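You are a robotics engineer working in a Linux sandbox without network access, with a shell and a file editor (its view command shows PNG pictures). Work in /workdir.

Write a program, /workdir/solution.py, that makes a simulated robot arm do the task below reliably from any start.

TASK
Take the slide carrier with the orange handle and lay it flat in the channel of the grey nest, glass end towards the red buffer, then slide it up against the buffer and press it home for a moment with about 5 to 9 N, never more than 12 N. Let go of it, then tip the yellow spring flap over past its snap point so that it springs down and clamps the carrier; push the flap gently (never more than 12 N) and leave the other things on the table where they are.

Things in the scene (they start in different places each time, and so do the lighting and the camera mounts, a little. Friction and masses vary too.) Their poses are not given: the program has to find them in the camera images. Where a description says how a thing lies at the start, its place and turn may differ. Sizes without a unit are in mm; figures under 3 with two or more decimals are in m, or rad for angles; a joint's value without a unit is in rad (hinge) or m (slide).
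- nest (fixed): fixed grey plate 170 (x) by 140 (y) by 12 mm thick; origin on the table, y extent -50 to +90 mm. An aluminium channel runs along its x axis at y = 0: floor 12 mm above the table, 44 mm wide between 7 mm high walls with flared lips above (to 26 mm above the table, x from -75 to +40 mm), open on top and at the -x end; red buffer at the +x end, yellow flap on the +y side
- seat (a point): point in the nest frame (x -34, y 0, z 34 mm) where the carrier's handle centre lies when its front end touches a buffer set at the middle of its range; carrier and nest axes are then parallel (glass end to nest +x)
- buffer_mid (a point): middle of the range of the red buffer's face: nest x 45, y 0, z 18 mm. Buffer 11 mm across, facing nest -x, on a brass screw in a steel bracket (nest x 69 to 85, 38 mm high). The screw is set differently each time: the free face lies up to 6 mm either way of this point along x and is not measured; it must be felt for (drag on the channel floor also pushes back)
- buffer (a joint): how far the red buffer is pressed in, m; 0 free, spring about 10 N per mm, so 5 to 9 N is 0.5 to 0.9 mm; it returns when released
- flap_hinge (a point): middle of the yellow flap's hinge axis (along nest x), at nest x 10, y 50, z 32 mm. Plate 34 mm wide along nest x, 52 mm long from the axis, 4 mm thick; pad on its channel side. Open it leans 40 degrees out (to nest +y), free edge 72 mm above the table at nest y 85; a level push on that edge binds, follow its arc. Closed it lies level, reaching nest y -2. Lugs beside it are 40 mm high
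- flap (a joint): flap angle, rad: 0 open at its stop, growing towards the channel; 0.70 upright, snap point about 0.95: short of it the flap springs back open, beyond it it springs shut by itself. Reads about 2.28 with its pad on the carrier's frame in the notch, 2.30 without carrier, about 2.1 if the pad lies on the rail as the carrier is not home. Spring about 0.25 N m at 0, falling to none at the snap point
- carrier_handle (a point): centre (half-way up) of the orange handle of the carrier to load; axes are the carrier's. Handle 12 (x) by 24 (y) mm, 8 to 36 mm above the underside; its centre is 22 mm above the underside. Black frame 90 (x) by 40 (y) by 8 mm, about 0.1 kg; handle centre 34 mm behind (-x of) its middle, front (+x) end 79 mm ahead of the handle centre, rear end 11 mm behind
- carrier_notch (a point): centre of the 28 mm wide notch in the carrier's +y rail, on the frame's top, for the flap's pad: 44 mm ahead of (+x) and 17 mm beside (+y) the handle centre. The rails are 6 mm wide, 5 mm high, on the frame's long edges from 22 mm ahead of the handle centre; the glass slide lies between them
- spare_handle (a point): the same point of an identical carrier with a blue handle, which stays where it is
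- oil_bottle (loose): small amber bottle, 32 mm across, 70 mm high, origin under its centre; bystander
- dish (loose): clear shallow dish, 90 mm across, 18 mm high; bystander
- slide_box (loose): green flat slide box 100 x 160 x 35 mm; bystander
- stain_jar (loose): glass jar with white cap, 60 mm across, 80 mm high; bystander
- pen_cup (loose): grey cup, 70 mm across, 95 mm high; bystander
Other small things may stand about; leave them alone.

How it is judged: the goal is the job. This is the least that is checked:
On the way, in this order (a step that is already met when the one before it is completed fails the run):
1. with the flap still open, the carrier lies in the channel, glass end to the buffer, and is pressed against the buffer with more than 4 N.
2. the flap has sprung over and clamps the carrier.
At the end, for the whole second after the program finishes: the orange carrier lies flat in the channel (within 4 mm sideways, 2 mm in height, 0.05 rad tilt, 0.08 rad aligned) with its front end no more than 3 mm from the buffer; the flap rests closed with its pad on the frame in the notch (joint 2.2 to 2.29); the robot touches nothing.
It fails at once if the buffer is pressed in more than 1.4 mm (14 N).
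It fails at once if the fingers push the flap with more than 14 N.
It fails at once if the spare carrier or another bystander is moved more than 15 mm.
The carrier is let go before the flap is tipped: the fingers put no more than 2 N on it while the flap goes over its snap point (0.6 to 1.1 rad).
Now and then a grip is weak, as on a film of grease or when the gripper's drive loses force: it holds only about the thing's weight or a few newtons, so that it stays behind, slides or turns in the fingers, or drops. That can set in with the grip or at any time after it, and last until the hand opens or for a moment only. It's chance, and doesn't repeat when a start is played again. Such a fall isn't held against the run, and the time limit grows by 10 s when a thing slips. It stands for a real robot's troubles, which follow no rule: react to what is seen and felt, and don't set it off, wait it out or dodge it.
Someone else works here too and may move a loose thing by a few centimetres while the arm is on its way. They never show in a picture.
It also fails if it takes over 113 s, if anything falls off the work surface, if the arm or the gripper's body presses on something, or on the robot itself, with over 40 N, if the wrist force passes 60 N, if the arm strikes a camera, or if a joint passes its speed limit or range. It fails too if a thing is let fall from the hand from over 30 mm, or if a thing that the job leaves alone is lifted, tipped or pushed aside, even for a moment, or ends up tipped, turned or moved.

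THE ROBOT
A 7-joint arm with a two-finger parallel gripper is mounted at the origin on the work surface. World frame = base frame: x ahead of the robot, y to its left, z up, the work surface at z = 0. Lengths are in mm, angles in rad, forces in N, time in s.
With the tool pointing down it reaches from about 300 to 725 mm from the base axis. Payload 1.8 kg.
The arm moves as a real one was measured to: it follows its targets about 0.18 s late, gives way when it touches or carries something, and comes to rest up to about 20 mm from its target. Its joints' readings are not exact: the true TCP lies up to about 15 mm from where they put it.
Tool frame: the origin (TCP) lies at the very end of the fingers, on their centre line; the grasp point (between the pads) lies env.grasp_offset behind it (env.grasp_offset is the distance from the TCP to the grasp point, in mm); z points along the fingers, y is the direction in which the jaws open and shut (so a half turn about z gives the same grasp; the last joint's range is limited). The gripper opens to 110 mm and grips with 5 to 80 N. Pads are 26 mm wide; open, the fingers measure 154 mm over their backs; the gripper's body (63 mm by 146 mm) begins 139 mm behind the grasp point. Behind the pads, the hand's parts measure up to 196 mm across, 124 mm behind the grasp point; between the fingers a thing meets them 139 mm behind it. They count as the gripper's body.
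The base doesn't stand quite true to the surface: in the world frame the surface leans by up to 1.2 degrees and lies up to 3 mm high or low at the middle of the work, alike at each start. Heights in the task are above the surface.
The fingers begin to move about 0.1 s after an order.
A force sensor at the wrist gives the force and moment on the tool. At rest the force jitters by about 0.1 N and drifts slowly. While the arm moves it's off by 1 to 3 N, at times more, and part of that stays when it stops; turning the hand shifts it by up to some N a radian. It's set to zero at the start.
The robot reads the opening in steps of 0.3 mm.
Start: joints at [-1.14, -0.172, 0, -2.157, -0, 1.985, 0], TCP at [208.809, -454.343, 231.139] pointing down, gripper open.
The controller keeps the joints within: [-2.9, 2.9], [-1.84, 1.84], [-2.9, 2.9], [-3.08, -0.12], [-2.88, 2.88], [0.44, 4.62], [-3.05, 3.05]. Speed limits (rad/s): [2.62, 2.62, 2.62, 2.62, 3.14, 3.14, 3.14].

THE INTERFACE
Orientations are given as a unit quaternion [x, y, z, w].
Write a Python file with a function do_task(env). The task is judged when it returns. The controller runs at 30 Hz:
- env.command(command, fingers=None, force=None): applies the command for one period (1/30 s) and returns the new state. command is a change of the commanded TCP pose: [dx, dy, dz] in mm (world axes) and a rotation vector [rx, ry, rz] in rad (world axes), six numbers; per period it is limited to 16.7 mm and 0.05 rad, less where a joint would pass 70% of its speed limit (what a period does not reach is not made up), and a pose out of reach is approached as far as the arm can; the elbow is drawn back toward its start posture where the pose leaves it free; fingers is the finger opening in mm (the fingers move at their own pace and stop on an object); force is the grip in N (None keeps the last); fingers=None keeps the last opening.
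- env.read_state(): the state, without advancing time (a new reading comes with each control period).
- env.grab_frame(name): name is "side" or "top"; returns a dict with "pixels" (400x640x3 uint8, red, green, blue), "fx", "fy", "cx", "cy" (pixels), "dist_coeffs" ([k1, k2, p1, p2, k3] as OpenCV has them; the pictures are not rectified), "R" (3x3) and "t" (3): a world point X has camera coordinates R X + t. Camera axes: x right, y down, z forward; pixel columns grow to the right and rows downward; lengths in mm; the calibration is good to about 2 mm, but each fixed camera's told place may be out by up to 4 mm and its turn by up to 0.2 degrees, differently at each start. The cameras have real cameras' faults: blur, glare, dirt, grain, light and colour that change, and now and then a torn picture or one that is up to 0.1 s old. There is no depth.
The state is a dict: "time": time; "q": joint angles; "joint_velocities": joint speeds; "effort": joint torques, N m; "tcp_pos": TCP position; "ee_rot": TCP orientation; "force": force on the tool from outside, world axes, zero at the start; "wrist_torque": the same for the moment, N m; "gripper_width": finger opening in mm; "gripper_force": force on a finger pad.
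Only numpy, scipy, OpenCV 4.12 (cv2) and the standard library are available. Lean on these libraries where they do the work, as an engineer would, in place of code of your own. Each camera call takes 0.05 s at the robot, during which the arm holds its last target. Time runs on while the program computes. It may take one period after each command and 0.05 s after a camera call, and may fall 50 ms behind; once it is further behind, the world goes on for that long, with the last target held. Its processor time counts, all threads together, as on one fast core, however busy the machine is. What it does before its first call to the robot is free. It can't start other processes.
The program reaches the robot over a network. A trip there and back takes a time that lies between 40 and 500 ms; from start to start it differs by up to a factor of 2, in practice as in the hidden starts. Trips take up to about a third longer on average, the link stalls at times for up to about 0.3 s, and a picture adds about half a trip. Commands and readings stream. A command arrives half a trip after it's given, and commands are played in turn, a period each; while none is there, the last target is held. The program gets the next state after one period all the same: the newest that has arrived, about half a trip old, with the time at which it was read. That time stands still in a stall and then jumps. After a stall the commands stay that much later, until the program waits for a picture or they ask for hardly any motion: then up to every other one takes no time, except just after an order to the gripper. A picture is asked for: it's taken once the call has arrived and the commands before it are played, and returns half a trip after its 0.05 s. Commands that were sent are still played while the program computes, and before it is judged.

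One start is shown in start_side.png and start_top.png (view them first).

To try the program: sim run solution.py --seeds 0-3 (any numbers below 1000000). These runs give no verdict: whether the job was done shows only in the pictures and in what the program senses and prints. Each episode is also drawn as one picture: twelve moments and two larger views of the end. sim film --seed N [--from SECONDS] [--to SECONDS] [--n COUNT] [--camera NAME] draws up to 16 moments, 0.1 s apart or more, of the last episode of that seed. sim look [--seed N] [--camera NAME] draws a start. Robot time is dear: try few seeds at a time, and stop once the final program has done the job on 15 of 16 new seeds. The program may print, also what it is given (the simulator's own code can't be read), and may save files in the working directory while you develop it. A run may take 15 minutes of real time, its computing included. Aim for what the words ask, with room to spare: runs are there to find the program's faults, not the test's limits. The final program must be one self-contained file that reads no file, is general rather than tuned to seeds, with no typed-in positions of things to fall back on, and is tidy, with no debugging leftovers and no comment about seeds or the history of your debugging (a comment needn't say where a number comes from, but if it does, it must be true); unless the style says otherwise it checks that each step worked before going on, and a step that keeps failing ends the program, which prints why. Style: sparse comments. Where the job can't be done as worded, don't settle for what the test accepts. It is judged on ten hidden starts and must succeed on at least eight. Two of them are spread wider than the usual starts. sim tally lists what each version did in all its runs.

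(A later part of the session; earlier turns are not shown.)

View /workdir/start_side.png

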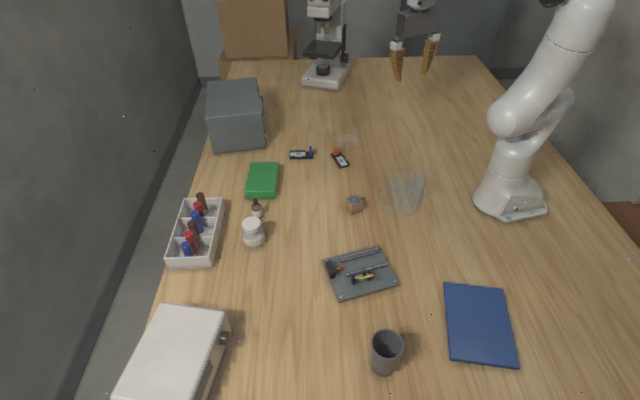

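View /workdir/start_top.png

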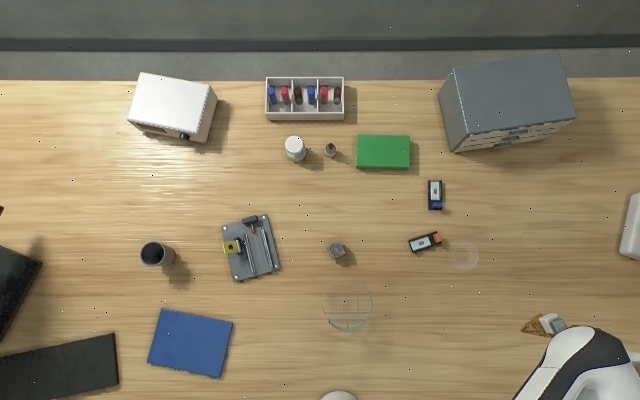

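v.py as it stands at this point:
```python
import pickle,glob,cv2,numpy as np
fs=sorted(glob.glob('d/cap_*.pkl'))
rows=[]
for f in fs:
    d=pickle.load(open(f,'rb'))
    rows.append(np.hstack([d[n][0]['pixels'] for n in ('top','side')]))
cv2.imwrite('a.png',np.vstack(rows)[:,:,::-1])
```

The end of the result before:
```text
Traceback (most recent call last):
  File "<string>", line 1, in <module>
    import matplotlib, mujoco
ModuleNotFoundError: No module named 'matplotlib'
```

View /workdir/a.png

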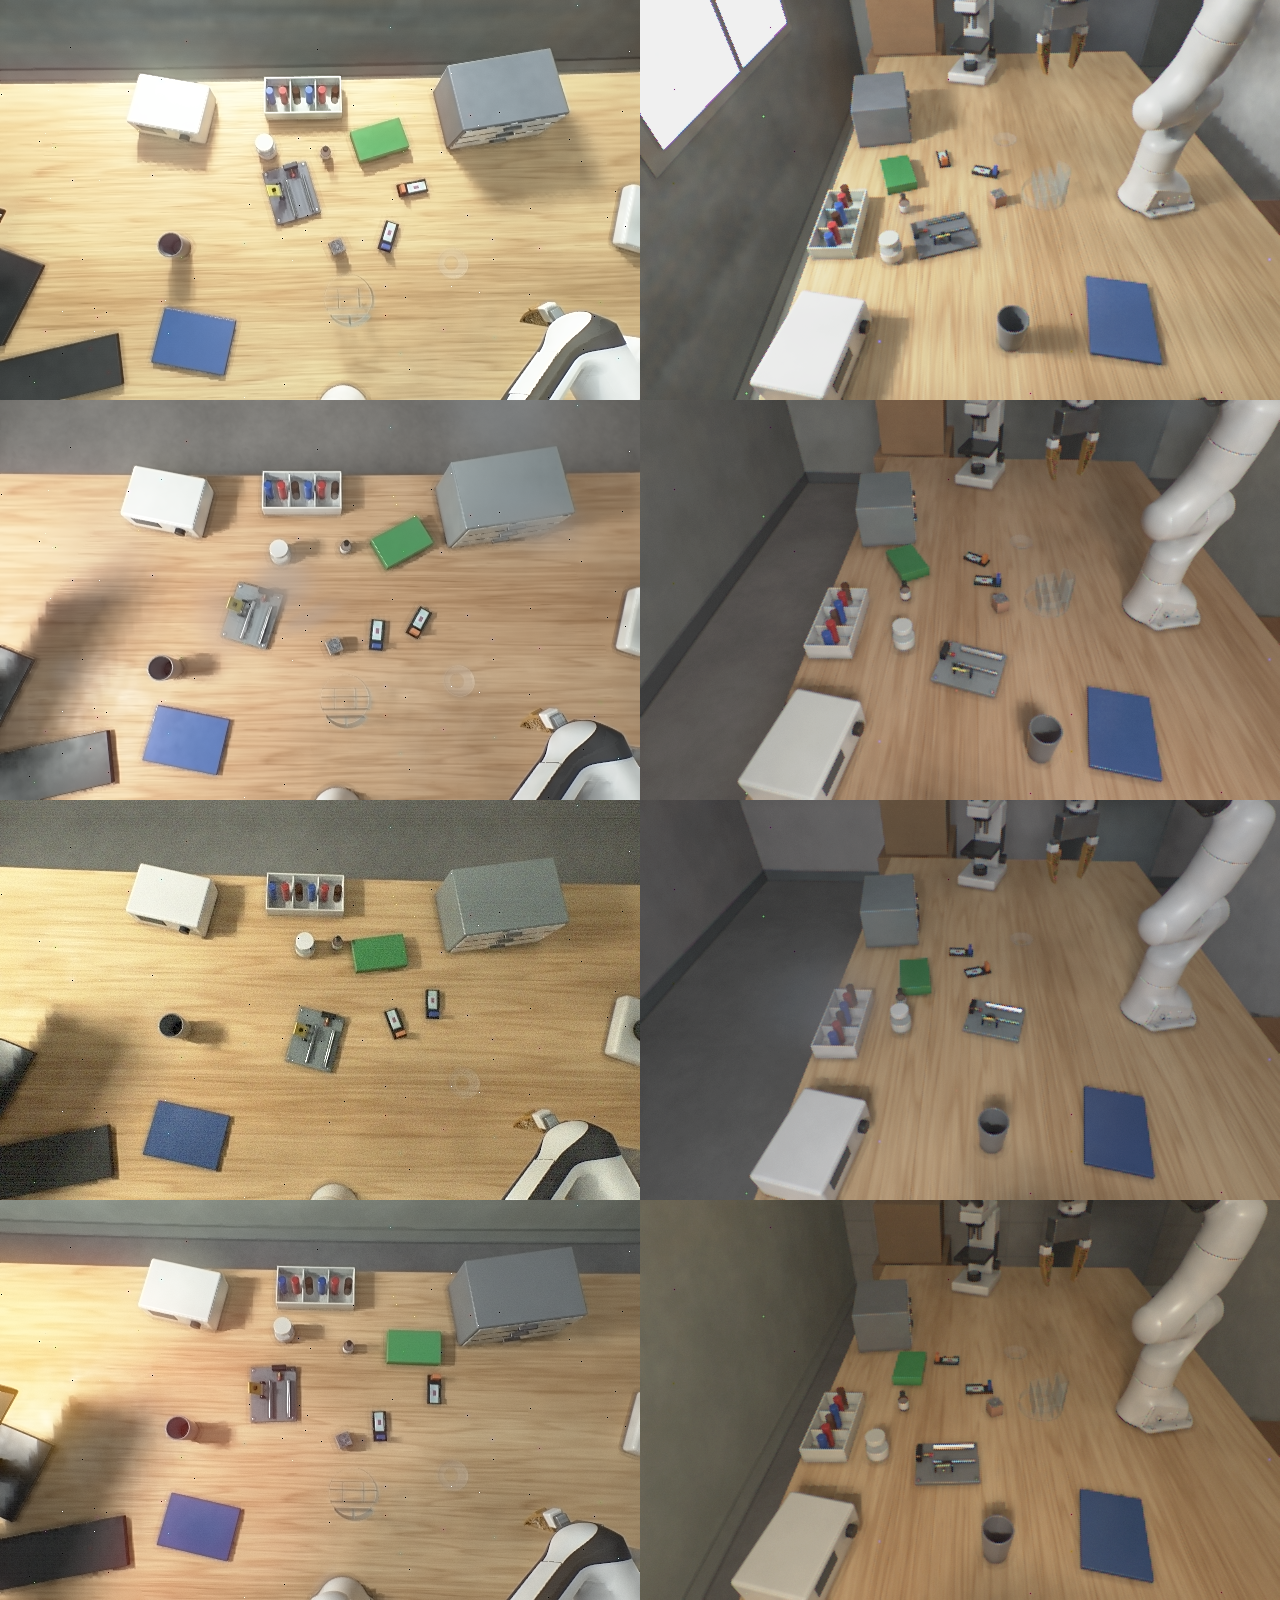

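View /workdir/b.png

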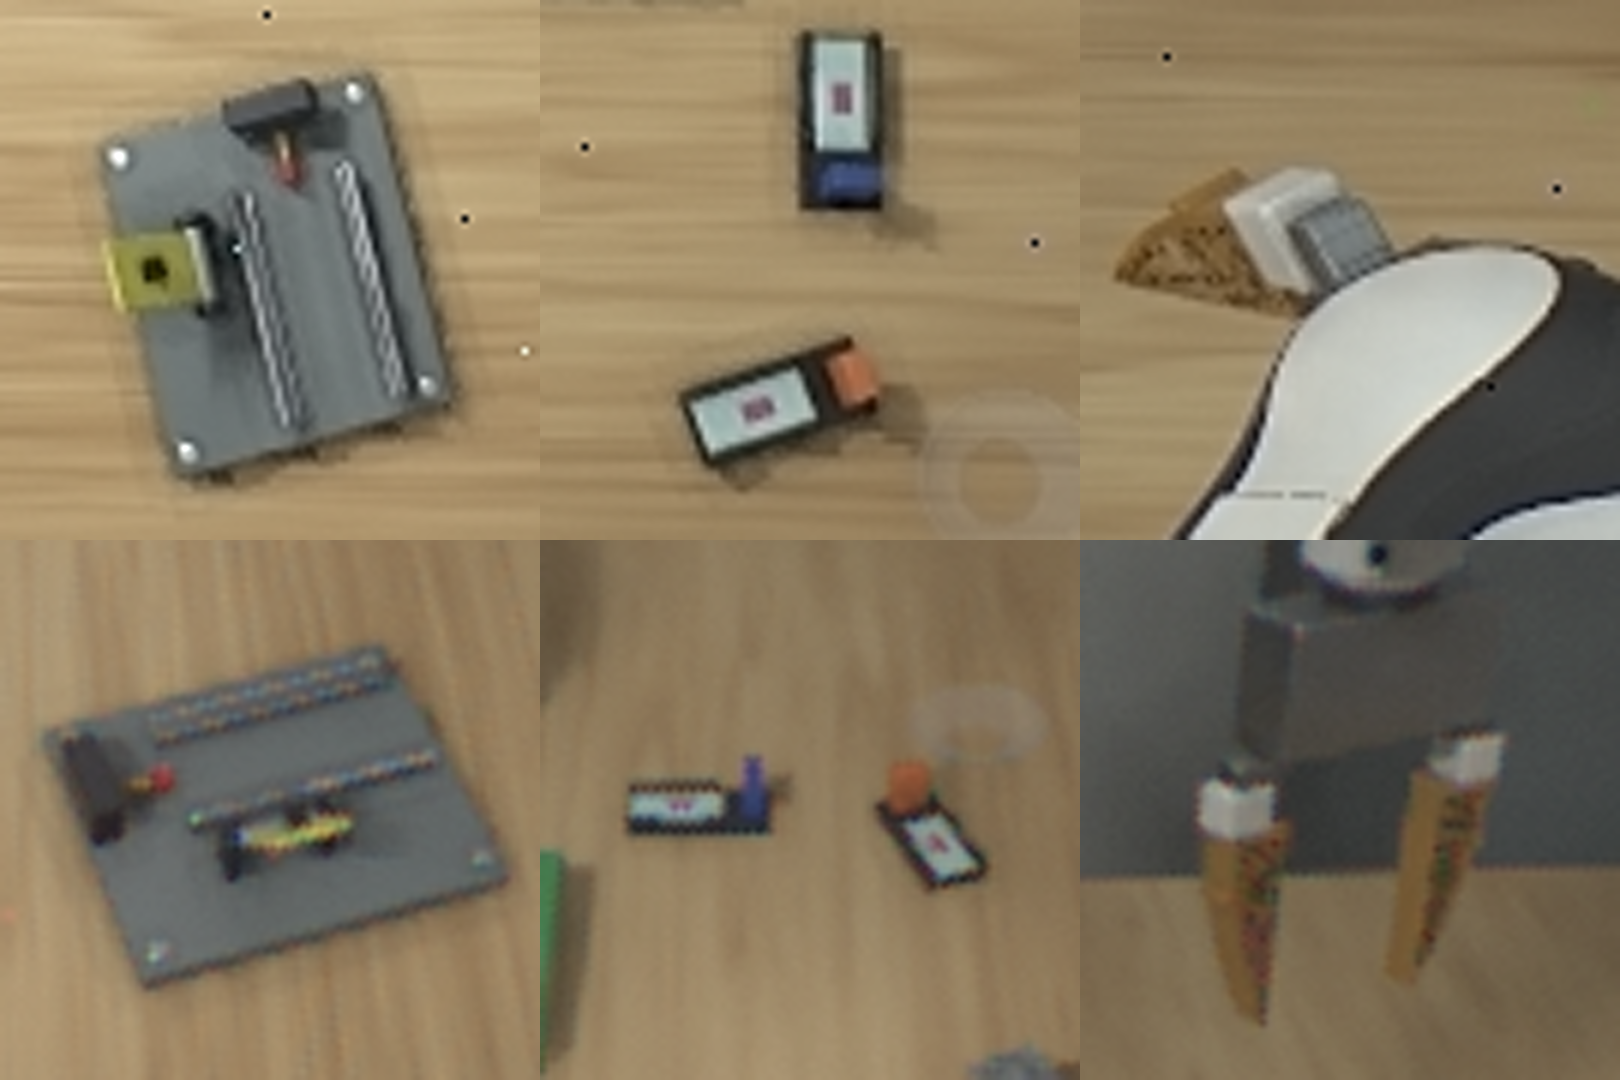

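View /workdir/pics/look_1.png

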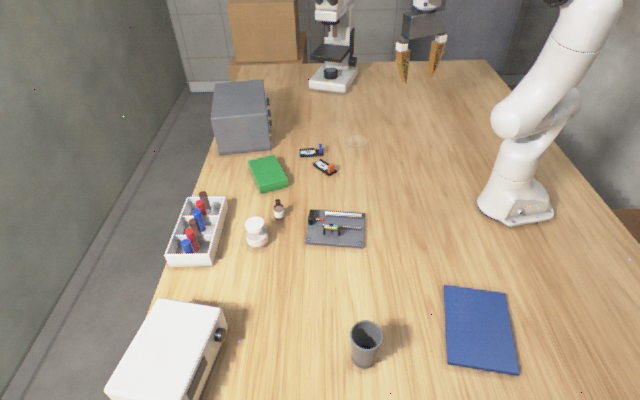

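```bash
cd /workdir; cat > rec.py <<'E'

import pickle as _pk, time as _tm
class _Rec:
    def __init__(s, env):
        s.env=env; s.grasp_offset=env.grasp_offset; s.log=[]; s.frames=[]; s.notes=[]
    def command(s,c,fingers=None,force=None):
        st=s.env.command(c,fingers=fingers,force=force); s.log.append((np.array(c,float),fingers,st)); return st
    def read_state(s): return s.env.read_state()
    def grab_frame(s,n):
        f=s.env.grab_frame(n); s.frames.append((n,f,s.env.read_state(),len(s.log))); return f
_inner=do_task
def do_task(env):
    r=_Rec(env)
    try: _inner(r)
    finally:
        name='d/run_%d.pkl'%(_tm.time()*1e4%1e9)
        print(name, 't=%.1f'%env.read_state()['time'])
        _pk.dump(dict(log=r.log,frames=r.frames,notes=r.notes),open(name,'wb'))
E
cat > e1.py <<'E'
import numpy as np
from scipy.spatial.transform import Rotation as Rot
def down(yaw): return Rot.from_euler('z',yaw)*Rot.from_euler('x',np.pi)
def do_task(env):
    s=env.read_state(); P=np.array([208.809,-454.343,231.139]); R=Rot.from_quat(s['ee_rot'])
    def wait(n,**k):
        nonlocal s
        for i in range(n): s=env.command(np.zeros(6),**k)
    def go(p,r=None,v=250):
        nonlocal P,R,s
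        r=R if r is None else r
        d=np.array(p,float)-P; w=(r*R.inv()).as_rotvec()
        n=int(max(np.linalg.norm(d)/v,np.linalg.norm(w)/0.8,0.4)*30)
        u=np.diff((1-np.cos(np.linspace(0,np.pi,n+1)))/2)
        for a in u: s=env.command(np.r_[d,w]*a)
        P=P+d;R=r
        wait(30)
        print(np.round(P),'err',np.round(s['tcp_pos']-P,1),np.round((Rot.from_quat(s['ee_rot'])*R.inv()).as_rotvec(),3),'F',np.round(s['force'],1),'q7 %.2f'%s['q'][6],'t %.1f'%s['time'])
    def look():
        env.grab_frame('top');env.grab_frame('side')
    look()
    go([500,-250,200],down(0));look()
    go([500,-250,130],down(0));look()
    go([500,-250,130],down(-1.57));look()
    wait(20,fingers=50);wait(10);look()
    go([600,-100,150],down(-0.8));look()
    go([550,150,150],down(-1.57));look()
    for ax in range(3):
        for sg in (1,-1,1):
            for i in range(45 if sg>0 else 90):
                c=np.zeros(6);c[ax]=sg*0.4;s=env.command(c)
    go([500,450,430],down(0));look()
    wait(30,fingers=0);look()
    go([500,450,430],down(-1.57));look()
    go([500,450,480],Rot.from_euler('x',0.7)*down(-1.57));look()
    wait(30,fingers=60);look()
    go([500,450,480],Rot.from_euler('x',0.7)*down(0));look()
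    go([500,200,300],down(0));wait(1,fingers=0)
    go([420,-200,250],down(-1.))
    go([300,-500,60],down(-1.));look()
    f0=s['force'].copy()
    for i in range(250):
        s=env.command([0,0,-0.4,0,0,0])
        if s['force'][2]-f0[2]>8: break
    wait(30);print(s['tcp_pos'],s['force']-f0);look()
    for i in range(80): s=env.command([0,0,0.4,0,0,0])
E
cat e1.py rec.py > t.py; sim run t.py --seeds 4 --film
```

```text
seed 4: ran (72.19 s, 0.1 s of it while the program computed)
  peaks (forces smoothed over 0.04 s; joint_speed as a share of its limit): {'wrist_N': 12.5, 'joint_speed': 0.6}
  printed:
    [ 500. -250.  200.] err [-3.9  7.7 -5.3] [ 0.013 -0.002 -0.023] F [ 3.9 -1.6 -0.4] q7 -0.44 t 3.0
    [ 500. -250.  130.] err [-0.9  6.4 -8.5] [ 0.021  0.008 -0.017] F [ 4.4 -1.6 -0.3] q7 -0.44 t 5.2
    [ 500. -250.  130.] err [-2.9  2.2 -8.8] [0.008 0.015 0.018] F [-0.4  1.5 -0. ] q7 1.09 t 9.1
    [ 600. -100.  150.] err [-2.   4.3 -5.6] [ 0.005 -0.012 -0.023] F [ 0.9 -0.7  0. ] q7 0.68 t 13.5
    [550. 150. 150.] err [ 2.5  1.4 -6.8] [-0.001  0.014  0.015] F [-0.8  1.9  0.1] q7 1.84 t 16.2
    [500. 450. 430.] err [ -0.6 -11.4 -12.6] [-0.002 -0.01  -0.06 ] F [ 3.9 -1.9 -0.2] q7 0.80 t 38.0
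    [500. 450. 430.] err [ -4.3 -10.  -17.9] [-0.013  0.    -0.02 ] F [-0.5  1.9  0. ] q7 2.31 t 43.7
    [500. 450. 480.] err [  2.4 -12.9 -20.1] [-0.066  0.024 -0.034] F [-1.   0.2 -0.3] q7 1.97 t 46.3
    [500. 450. 480.] err [  0.5 -11.1 -21.9] [-0.019  0.008 -0.062] F [ 4.1 -2.2 -3.2] q7 0.38 t 51.8
    [500. 200. 300.] err [ -2.5  -6.  -19.3] [ 0.014 -0.019 -0.022] F [ 4.  -1.6 -0.3] q7 0.39 t 54.7
    [ 420. -200.  250.] err [ -8.7  -8.8 -16.4] [-0.029 -0.017 -0.023] F [ 0.3 -0.3 -0.2] q7 0.65 t 57.4
    [ 300. -500.   60.] err [ -5.6  -4.1 -20.3] [-0.025 -0.019 -0.048] F [ 0.3 -0.5  0.1] q7 -0.09 t 59.8
    [ 297.23232087 -506.53844749   -2.32832331] [-1.75060543  3.16733183 11.60704865]
    d/run_886633224.pkl t=70.4
seed 4 drawn, picture: /workdir/pics/film_5_4.png
1 run
```

View /workdir/pics/film_5_4.png

```bash
cd /workdir; cat > u.py <<'E'
import pickle,glob,cv2,numpy as np
from scipy.spatial.transform import Rotation as Rot
np.set_printoptions(precision=2,suppress=True,linewidth=170)
def load(f): return pickle.load(open(f,'rb'))
def proj(f,X):
    return cv2.projectPoints(np.array(X,float).reshape(-1,3),cv2.Rodrigues(f['R'])[0],f['t'],np.array([[f['fx'],0,f['cx']],[0,f['fy'],f['cy']],[0,0,1]]),f['dist_coeffs'])[0].reshape(-1,2)
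def crop(f,X,h=50,k=4,pts=None,img=None):
    u=np.round(proj(f,X)[0]).astype(int)
    a=cv2.getRectSubPix(f['pixels'] if img is None else img,(2*h+1,2*h+1),(float(u[0]),float(u[1])))
    a=cv2.resize(a,None,fx=k,fy=k,interpolation=cv2.INTER_CUBIC)
    if pts is not None:
        for p in proj(f,pts): cv2.circle(a,tuple(int(v) for v in np.round((p-u+h+.5)*k-.5)),2,(255,0,255),-1)
    return a
def sheet(ims,n,name='a.png'):
    ims=list(ims)
    while len(ims)%n: ims.append(np.zeros_like(ims[0]))
    cv2.imwrite(name,np.vstack([np.hstack(ims[i:i+n]) for i in range(0,len(ims),n)])[:,:,::-1])
def plot(t,groups,name='b.png',W=1500,H=220):
    out=[];cols=[(0,0,220),(0,160,0),(220,0,0),(150,150,255),(120,220,120),(255,170,170),(0,0,0)]
    t=np.array(t)
    for lab,Y in groups:
        Y=np.array(Y).reshape(len(t),-1);im=np.full((H,W,3),255,np.uint8);lo,hi=Y.min(),Y.max()+1e-9
        for v in np.linspace(lo,hi,5):
            y=int(H-15-(v-lo)/(hi-lo)*(H-30));cv2.line(im,(50,y),(W,y),(220,220,220));cv2.putText(im,'%.3g'%v,(0,y),0,.4,(0,0,0))
        for v in np.arange(np.ceil(t[0]),t[-1],max(1,int((t[-1]-t[0])/25))):
            x=int(50+(v-t[0])/(t[-1]-t[0])*(W-60));cv2.line(im,(x,0),(x,H),(220,220,220));cv2.putText(im,'%d'%v,(x,H-3),0,.4,(0,0,0))
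        for j in range(Y.shape[1]):
            p=np.c_[50+(t-t[0])/(t[-1]-t[0])*(W-60),H-15-(Y[:,j]-lo)/(hi-lo)*(H-30)]
            cv2.polylines(im,[p.astype(np.int32)],False,cols[j%7],1,cv2.LINE_AA)
        cv2.putText(im,lab,(60,12),0,.5,(0,0,0));out.append(im)
    cv2.imwrite(name,np.vstack(out))
E
cat > v.py <<'E'
from u import *
d=load('d/run_886633224.pkl')
ims=[]
for n,f,s,i in d['frames']:
    z=Rot.from_quat(s['ee_rot']).apply([0,0,1])
    ims.append(crop(f,s['tcp_pos']-z*60,55,3,[s['tcp_pos']]))
sheet(ims,6)
L=d['log'];C=np.cumsum([l[0][:3] for l in L],0)+[208.809,-454.343,231.139];P=np.array([l[2]['tcp_pos'] for l in L]);F=np.array([l[2]['force'] for l in L])
a=d['frames'][13][3];b=a+540;k=np.arange(len(L))/30
c=d['frames'][-3][3]
plot(k[a:b],[('pos',np.c_[P[a:b]-C[a],C[a:b]-C[a]]),('F',F[a:b]),('T',[l[2]['wrist_torque'] for l in L[a:b]])],H=300)
plot(k[c:],[('pos',np.c_[P[c:]-C[c],C[c:]-C[c]]),('F',F[c:])],'c.png',H=300)
E
python3 v.py
```

View /workdir/a.png

View /workdir/b.png

View /workdir/c.png

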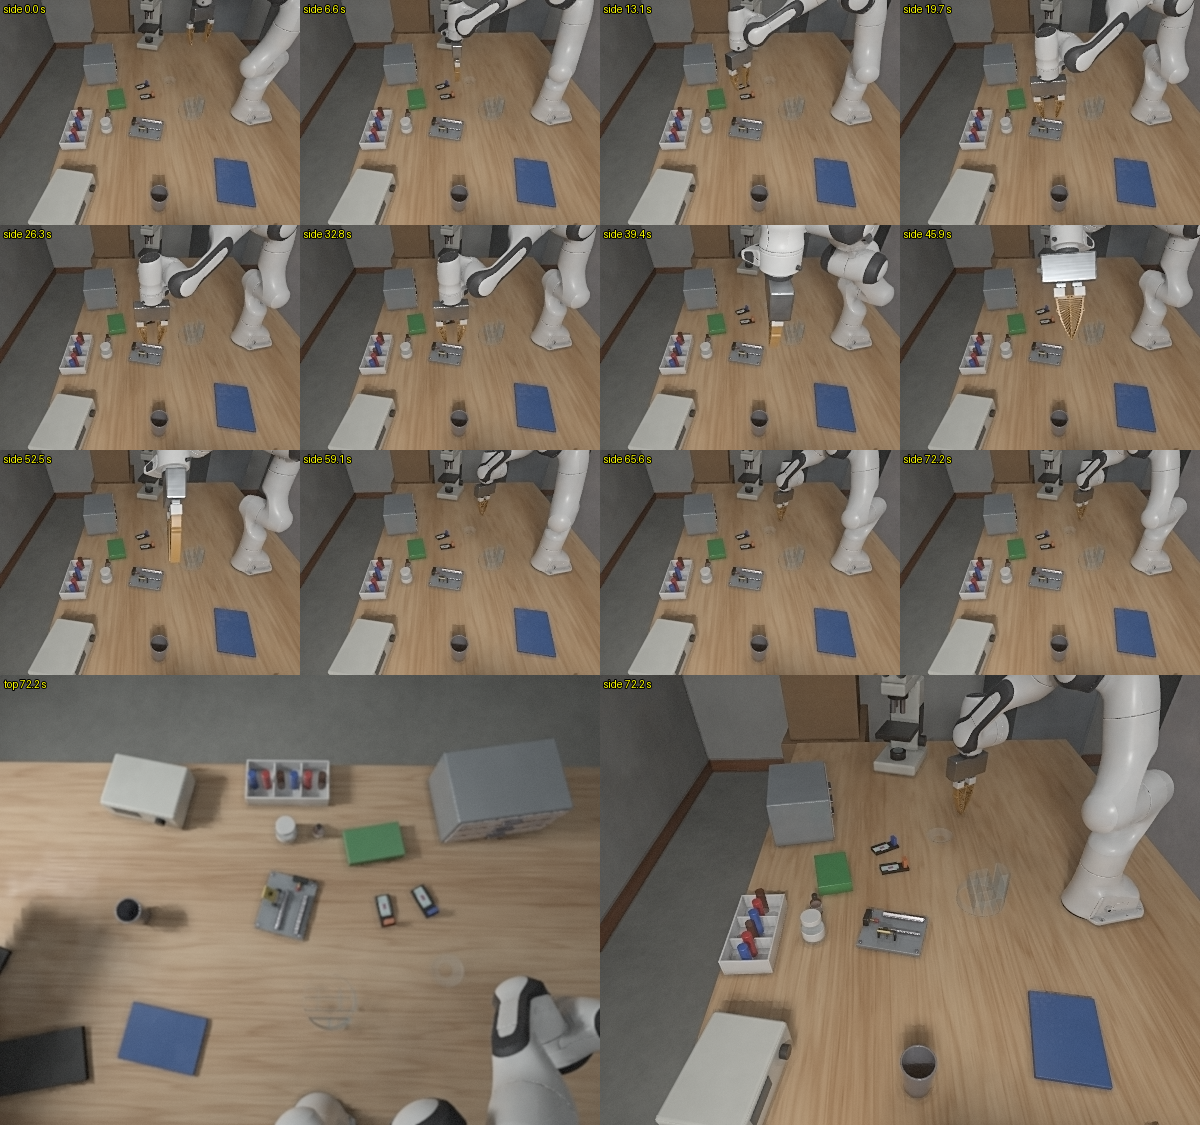

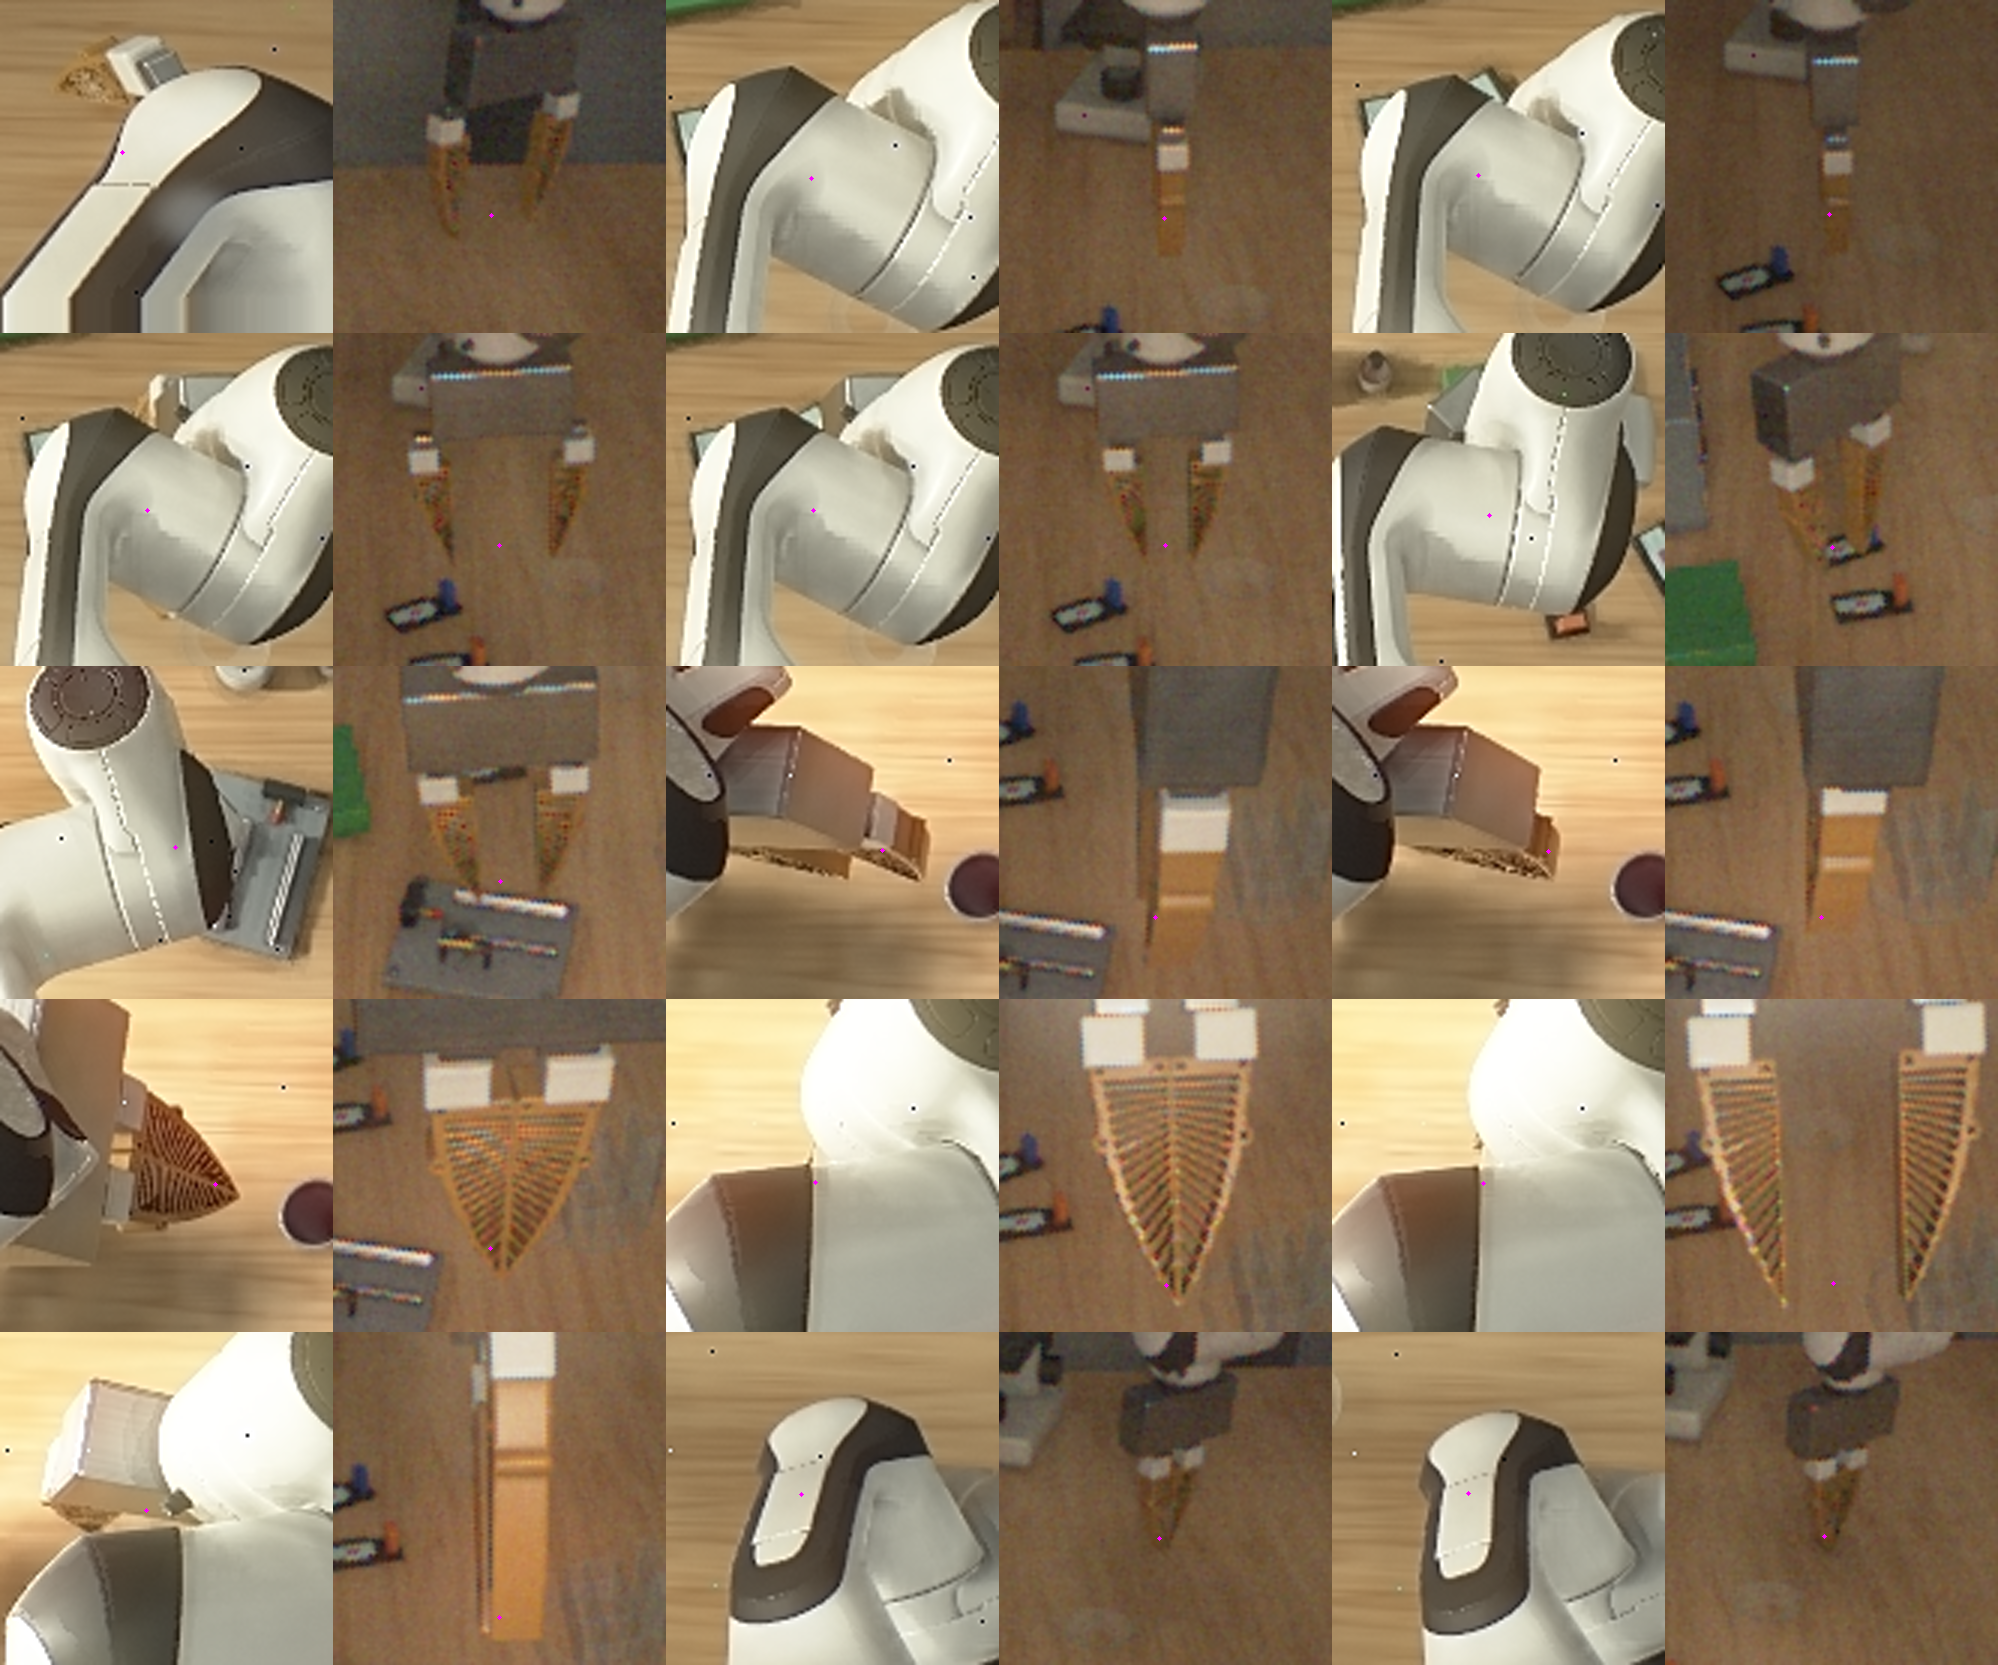

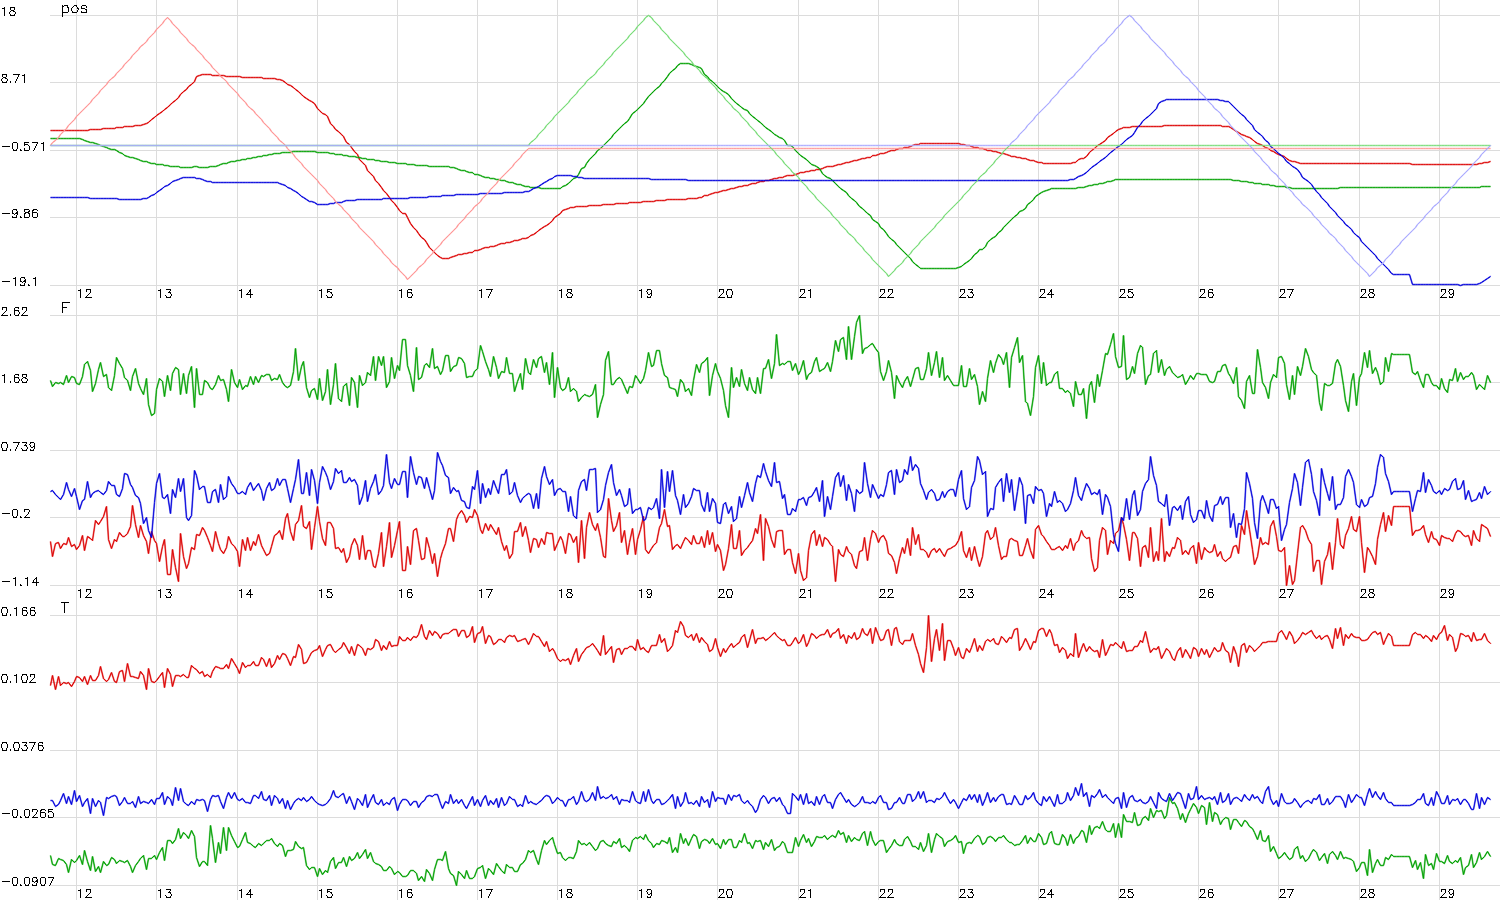

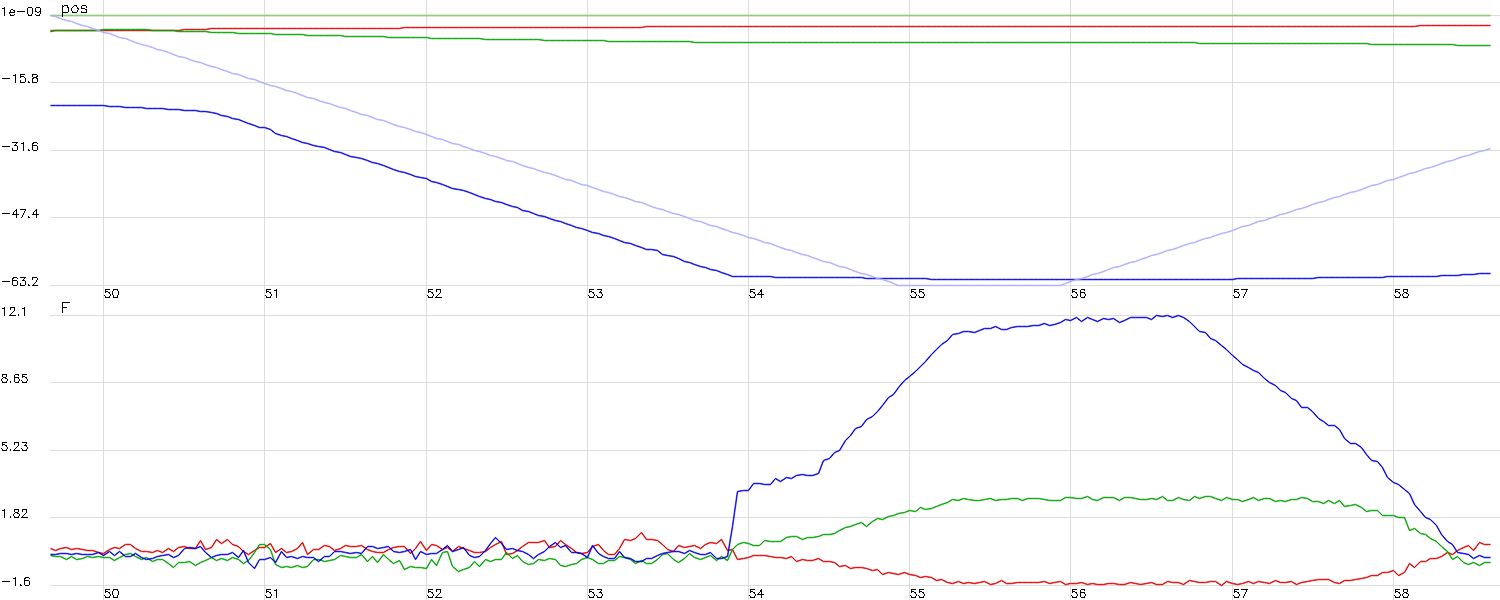

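```bash
cd /workdir; cat >> u.py <<'E'
DH=[(0,333,0),(0,0,-1),(0,316,1),(82.5,0,1),(-82.5,384,-1),(0,0,1),(88,0,1)]
def frames(q):
    T=np.eye(4);o=[]
    for (a,d,al),t in zip(DH,q):
        ca,sa=(1,0) if al==0 else (0,al);c,s=np.cos(t),np.sin(t)
        T=T@np.array([[c,-s,0,a],[s*ca,c*ca,-sa,-d*sa],[s*sa,c*sa,ca,d*ca],[0,0,0,1]]);o.append(T)
    return np.array(o)
def jac(q,p):
    F=frames(q);z=F[:,:3,2]
    return np.vstack([np.cross(z,p-F[:,:3,3]).T,z.T])
E
cat > v.py <<'E'
from u import *
d=load('d/run_886633224.pkl');L=d['log']
for i in (0,300,1200):
    s=L[i][2];T=frames(s['q'])[-1];print(T[:3,:3].T@(s['tcp_pos']-T[:3,3]),(Rot.from_matrix(T[:3,:3]).inv()*Rot.from_quat(s['ee_rot'])).as_rotvec())
Q=np.array([l[2]['q'] for l in L]);E=np.array([l[2]['effort'] for l in L]);t=np.array([l[2]['time'] for l in L])
a=d['frames'][13][3];b=a+540;k=np.arange(len(L))/30
plot(k[a:b],[('q',Q[a:b]-Q[a]),('eff',E[a:b,:4]-E[a:b,:4].mean(0)),('eff',E[a:b,4:]-E[a:b,4:].mean(0))],H=350)
C=np.cumsum([l[0][:3] for l in L],0)+[208.809,-454.343,231.139];P=np.array([l[2]['tcp_pos'] for l in L])
plot(k[:a],[('pos',np.c_[P,C][:a]),('err',(P-np.roll(C,12,0)).clip(-30,30)[:a]),('t',(t-k)[:a]),('F',[l[2]['force'] for l in L[:a]]),('w',[l[2]['gripper_width'] for l in L[:a]])],'c.png')
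E
python3 v.py
```

View /workdir/b.png

View /workdir/c.png

```text
[ -0.   -0.  348.3] [ 0.  0. -0.]
[ -0.   -0.  348.3] [ 0. -0.  0.]
[ -0.    0.  348.3] [-0. -0.  0.]
```

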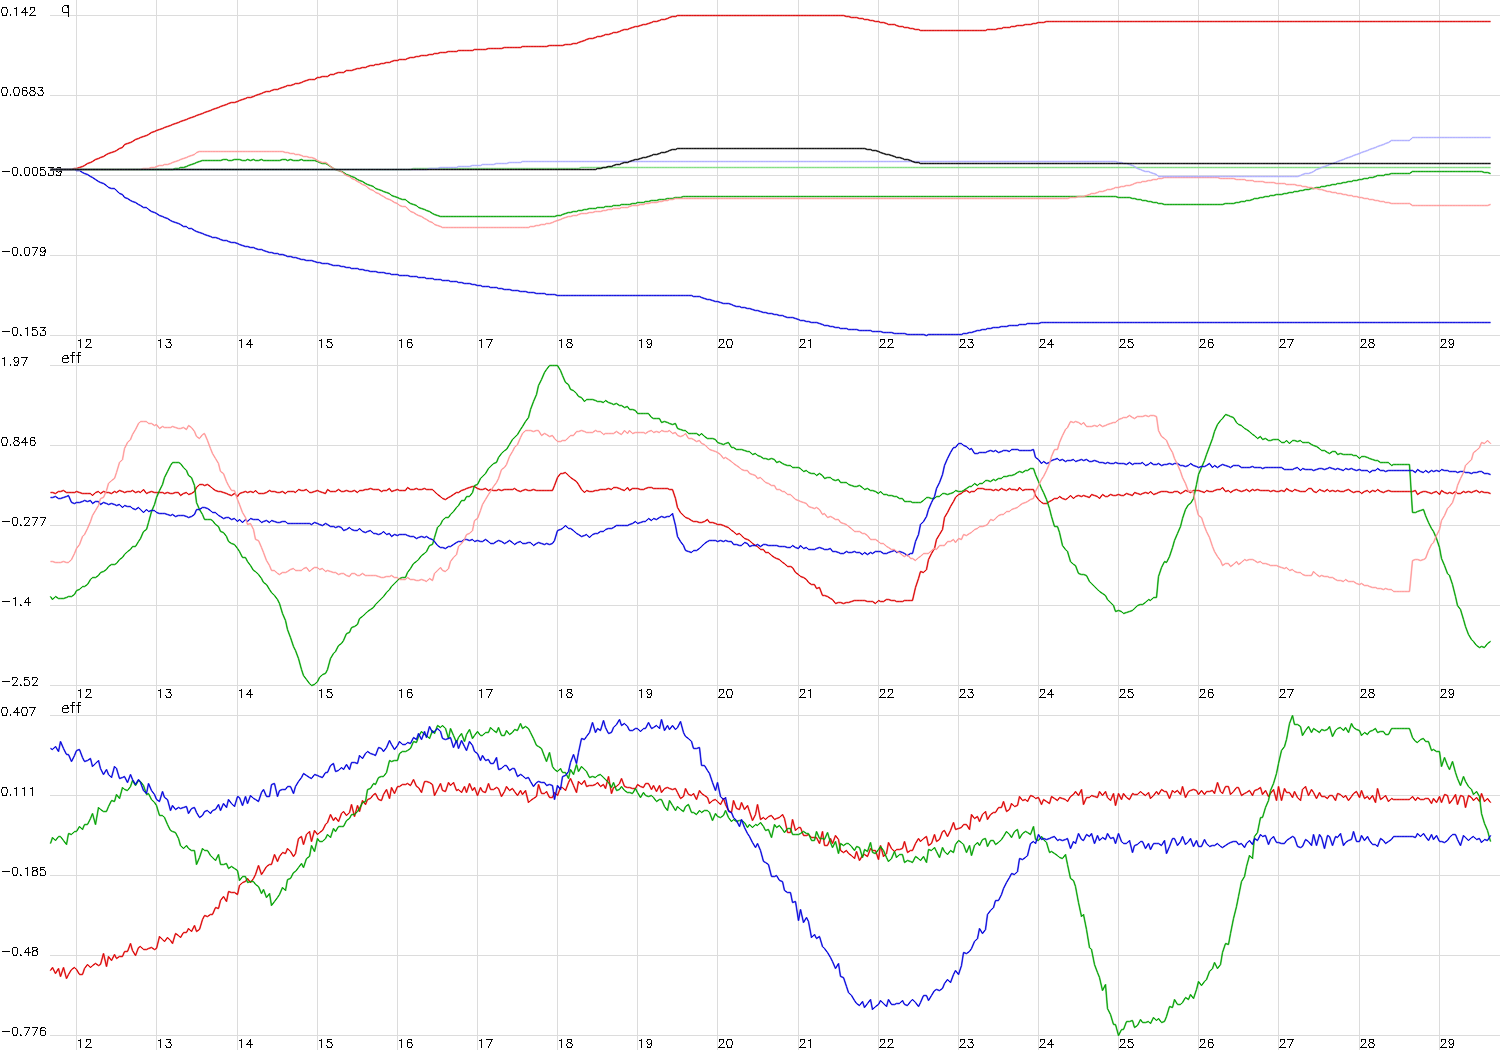

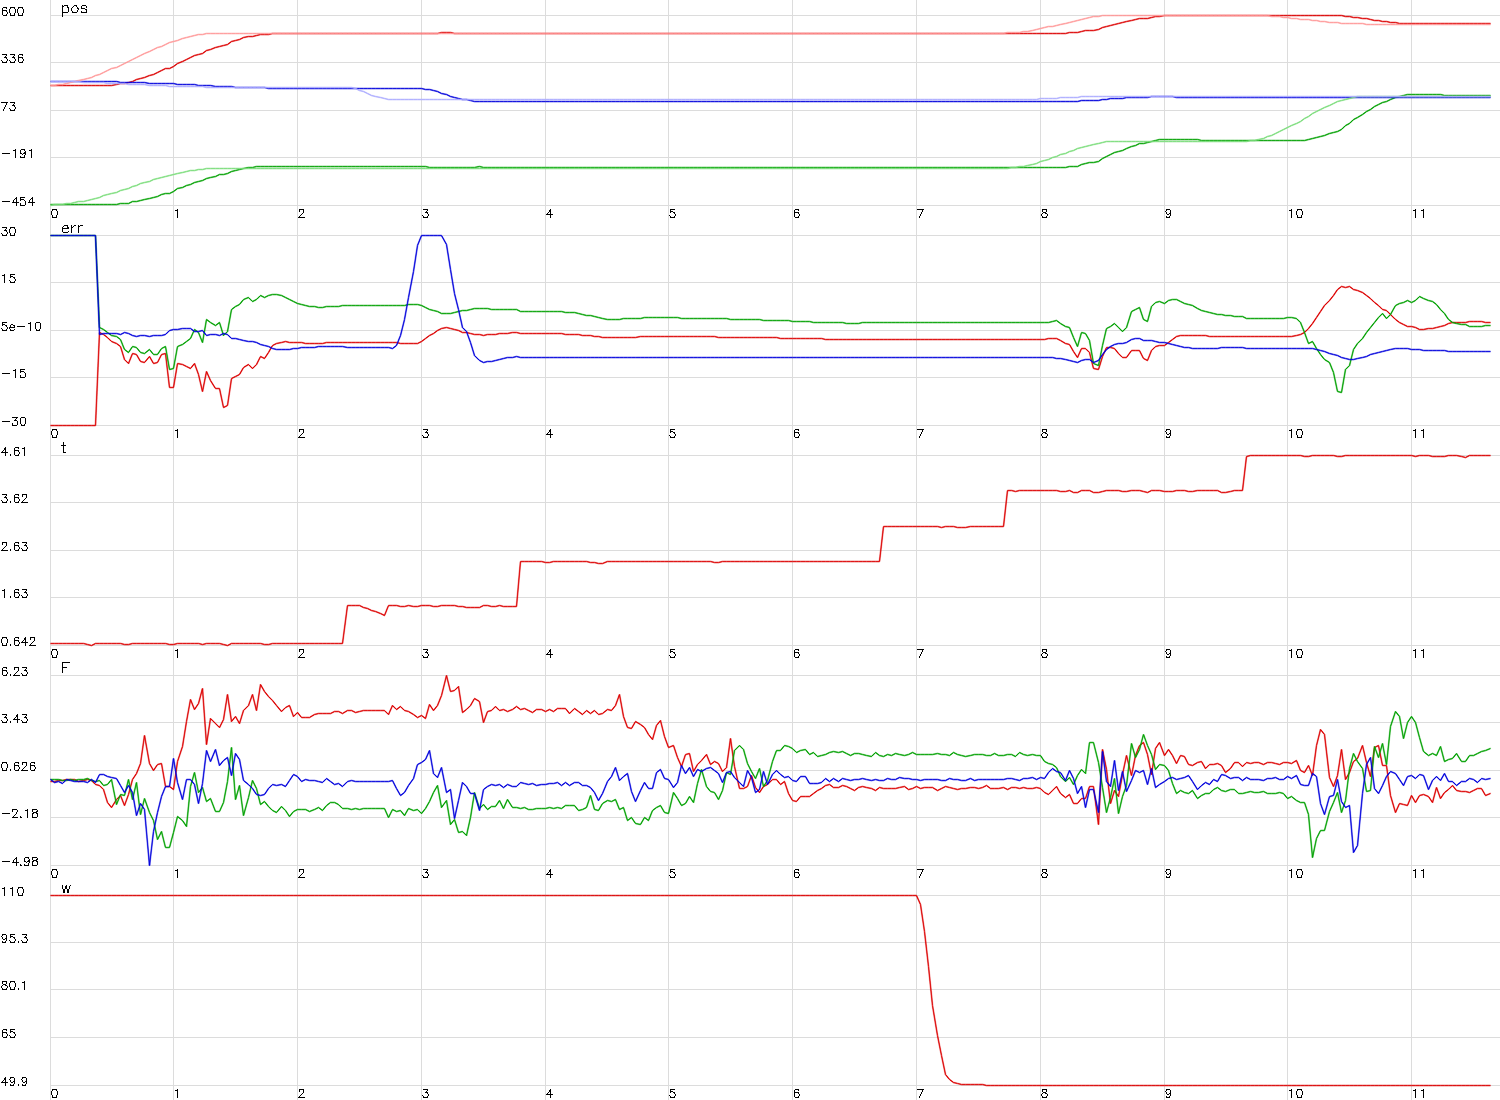

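```bash
cd /workdir; cat > idn.py <<'E'
from u import *
from scipy.optimize import least_squares
d=load('d/run_886633224.pkl');L=d['log']
Q=np.array([l[2]['q'] for l in L]);E=np.array([l[2]['effort'] for l in L]);V=np.array([l[2]['joint_velocities'] for l in L])
C=np.cumsum([l[0][:3] for l in L],0)+[208.809,-454.343,231.139];P=np.array([l[2]['tcp_pos'] for l in L])
R=Rot.from_matrix(frames([-1.14, -0.172, 0, -2.157, -0, 1.985, 0])[-1][:3,:3]);RC=[]
for l in L: R=Rot.from_rotvec(l[0][3:])*R;RC.append(R)
a=d['frames'][13][3];c=d['frames'][-3][3]
Vs=np.gradient(Q,axis=0)*30
for lag in (6,7,8,9):
  segs=[range(a+10,a+490,2),range(c+10,c+180,2)]
  D=[]
  for sg in segs:
    rows=[]
    for i in sg:
        Rm=Rot.from_quat(L[i][2]['ee_rot']);J=jac(Q[i],P[i]);J[:3]/=1000
        e=np.r_[(C[i-lag]-P[i])/1000,(RC[i-lag]*Rm.inv()).as_rotvec()]
        n=np.linalg.svd(J)[2][-1]
        rows.append((J,np.linalg.pinv(J),e,n,Rm.apply([0,0,1]),Q[i],E[i],Vs[i]))
    D.append([np.array(x) for x in zip(*rows)])
  def res(p,show=False):
    out=[]
    for J,Ji,e,n,z,q,ef,v in D:
        Jf=J.copy();Jf[:,:3]+=np.cross(J[:,3:].transpose(0,2,1),-p[9]*z[:,None]).transpose(0,2,1)
        K=np.diag(p[:7])+Jf.transpose(0,2,1)@np.diag([p[7]]*3+[p[8]]*3)@Jf
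        tau=(K@(Ji@e[...,None]-p[10]*v[...,None]))[...,0];r=ef-tau
        kn=(K@n[...,None])[...,0];kn/=np.linalg.norm(kn,axis=1)[:,None]
        Pn=np.eye(7)-kn[:,:,None]*kn[:,None]
        F=np.array([frames(x) for x in q]);cols=[]
        for k in range(1,7):
            for v4 in np.eye(4):
                pt=F[:,k,:3]@v4
                arm=pt[:,None]-F[:,:,:3,3]*v4[3]
                g=np.cross(F[:,:,:3,2],arm)[...,2]*(np.arange(7)<=k)/(1000 if v4[3] else 10);cols.append(g)
        A=np.concatenate([np.stack(cols,-1),np.tile(np.eye(7),(len(q),1,1))],-1)
        A=(Pn@A).reshape(-1,A.shape[-1]);r=(Pn@r[...,None]).ravel()
        x=np.linalg.solve(A.T@A+1e-4*np.eye(A.shape[1]),A.T@r);out.append(r-A@x)
    return np.concatenate(out)
  s=least_squares(res,[40,30,50,25,35,25,10,400,15,.24,.1],x_scale=[10]*7+[100,5,.1,.1],loss='soft_l1',f_scale=.05,max_nfev=15)
  print(lag,s.x,np.std(s.fun))
E
OMP_NUM_THREADS=1 python3 idn.py
```

```text
6 [ 18.78  32.46  36.61  22.29  32.51  22.96  15.66 355.46   7.79   0.23   0.17] 0.08723271821026553
7 [ 23.43  31.39  38.81  22.56  32.32  23.58  14.57 368.15   9.28   0.23   0.15] 0.06737903610127964
8 [ 28.43  30.35  41.6   22.61  31.96  24.15  13.48 380.36  10.68   0.23   0.13] 0.04912966235030855
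9 [ 33.86  29.62  44.43  22.49  32.    24.77  12.25 391.09  12.22   0.24   0.1 ] 0.03561330545375615
```

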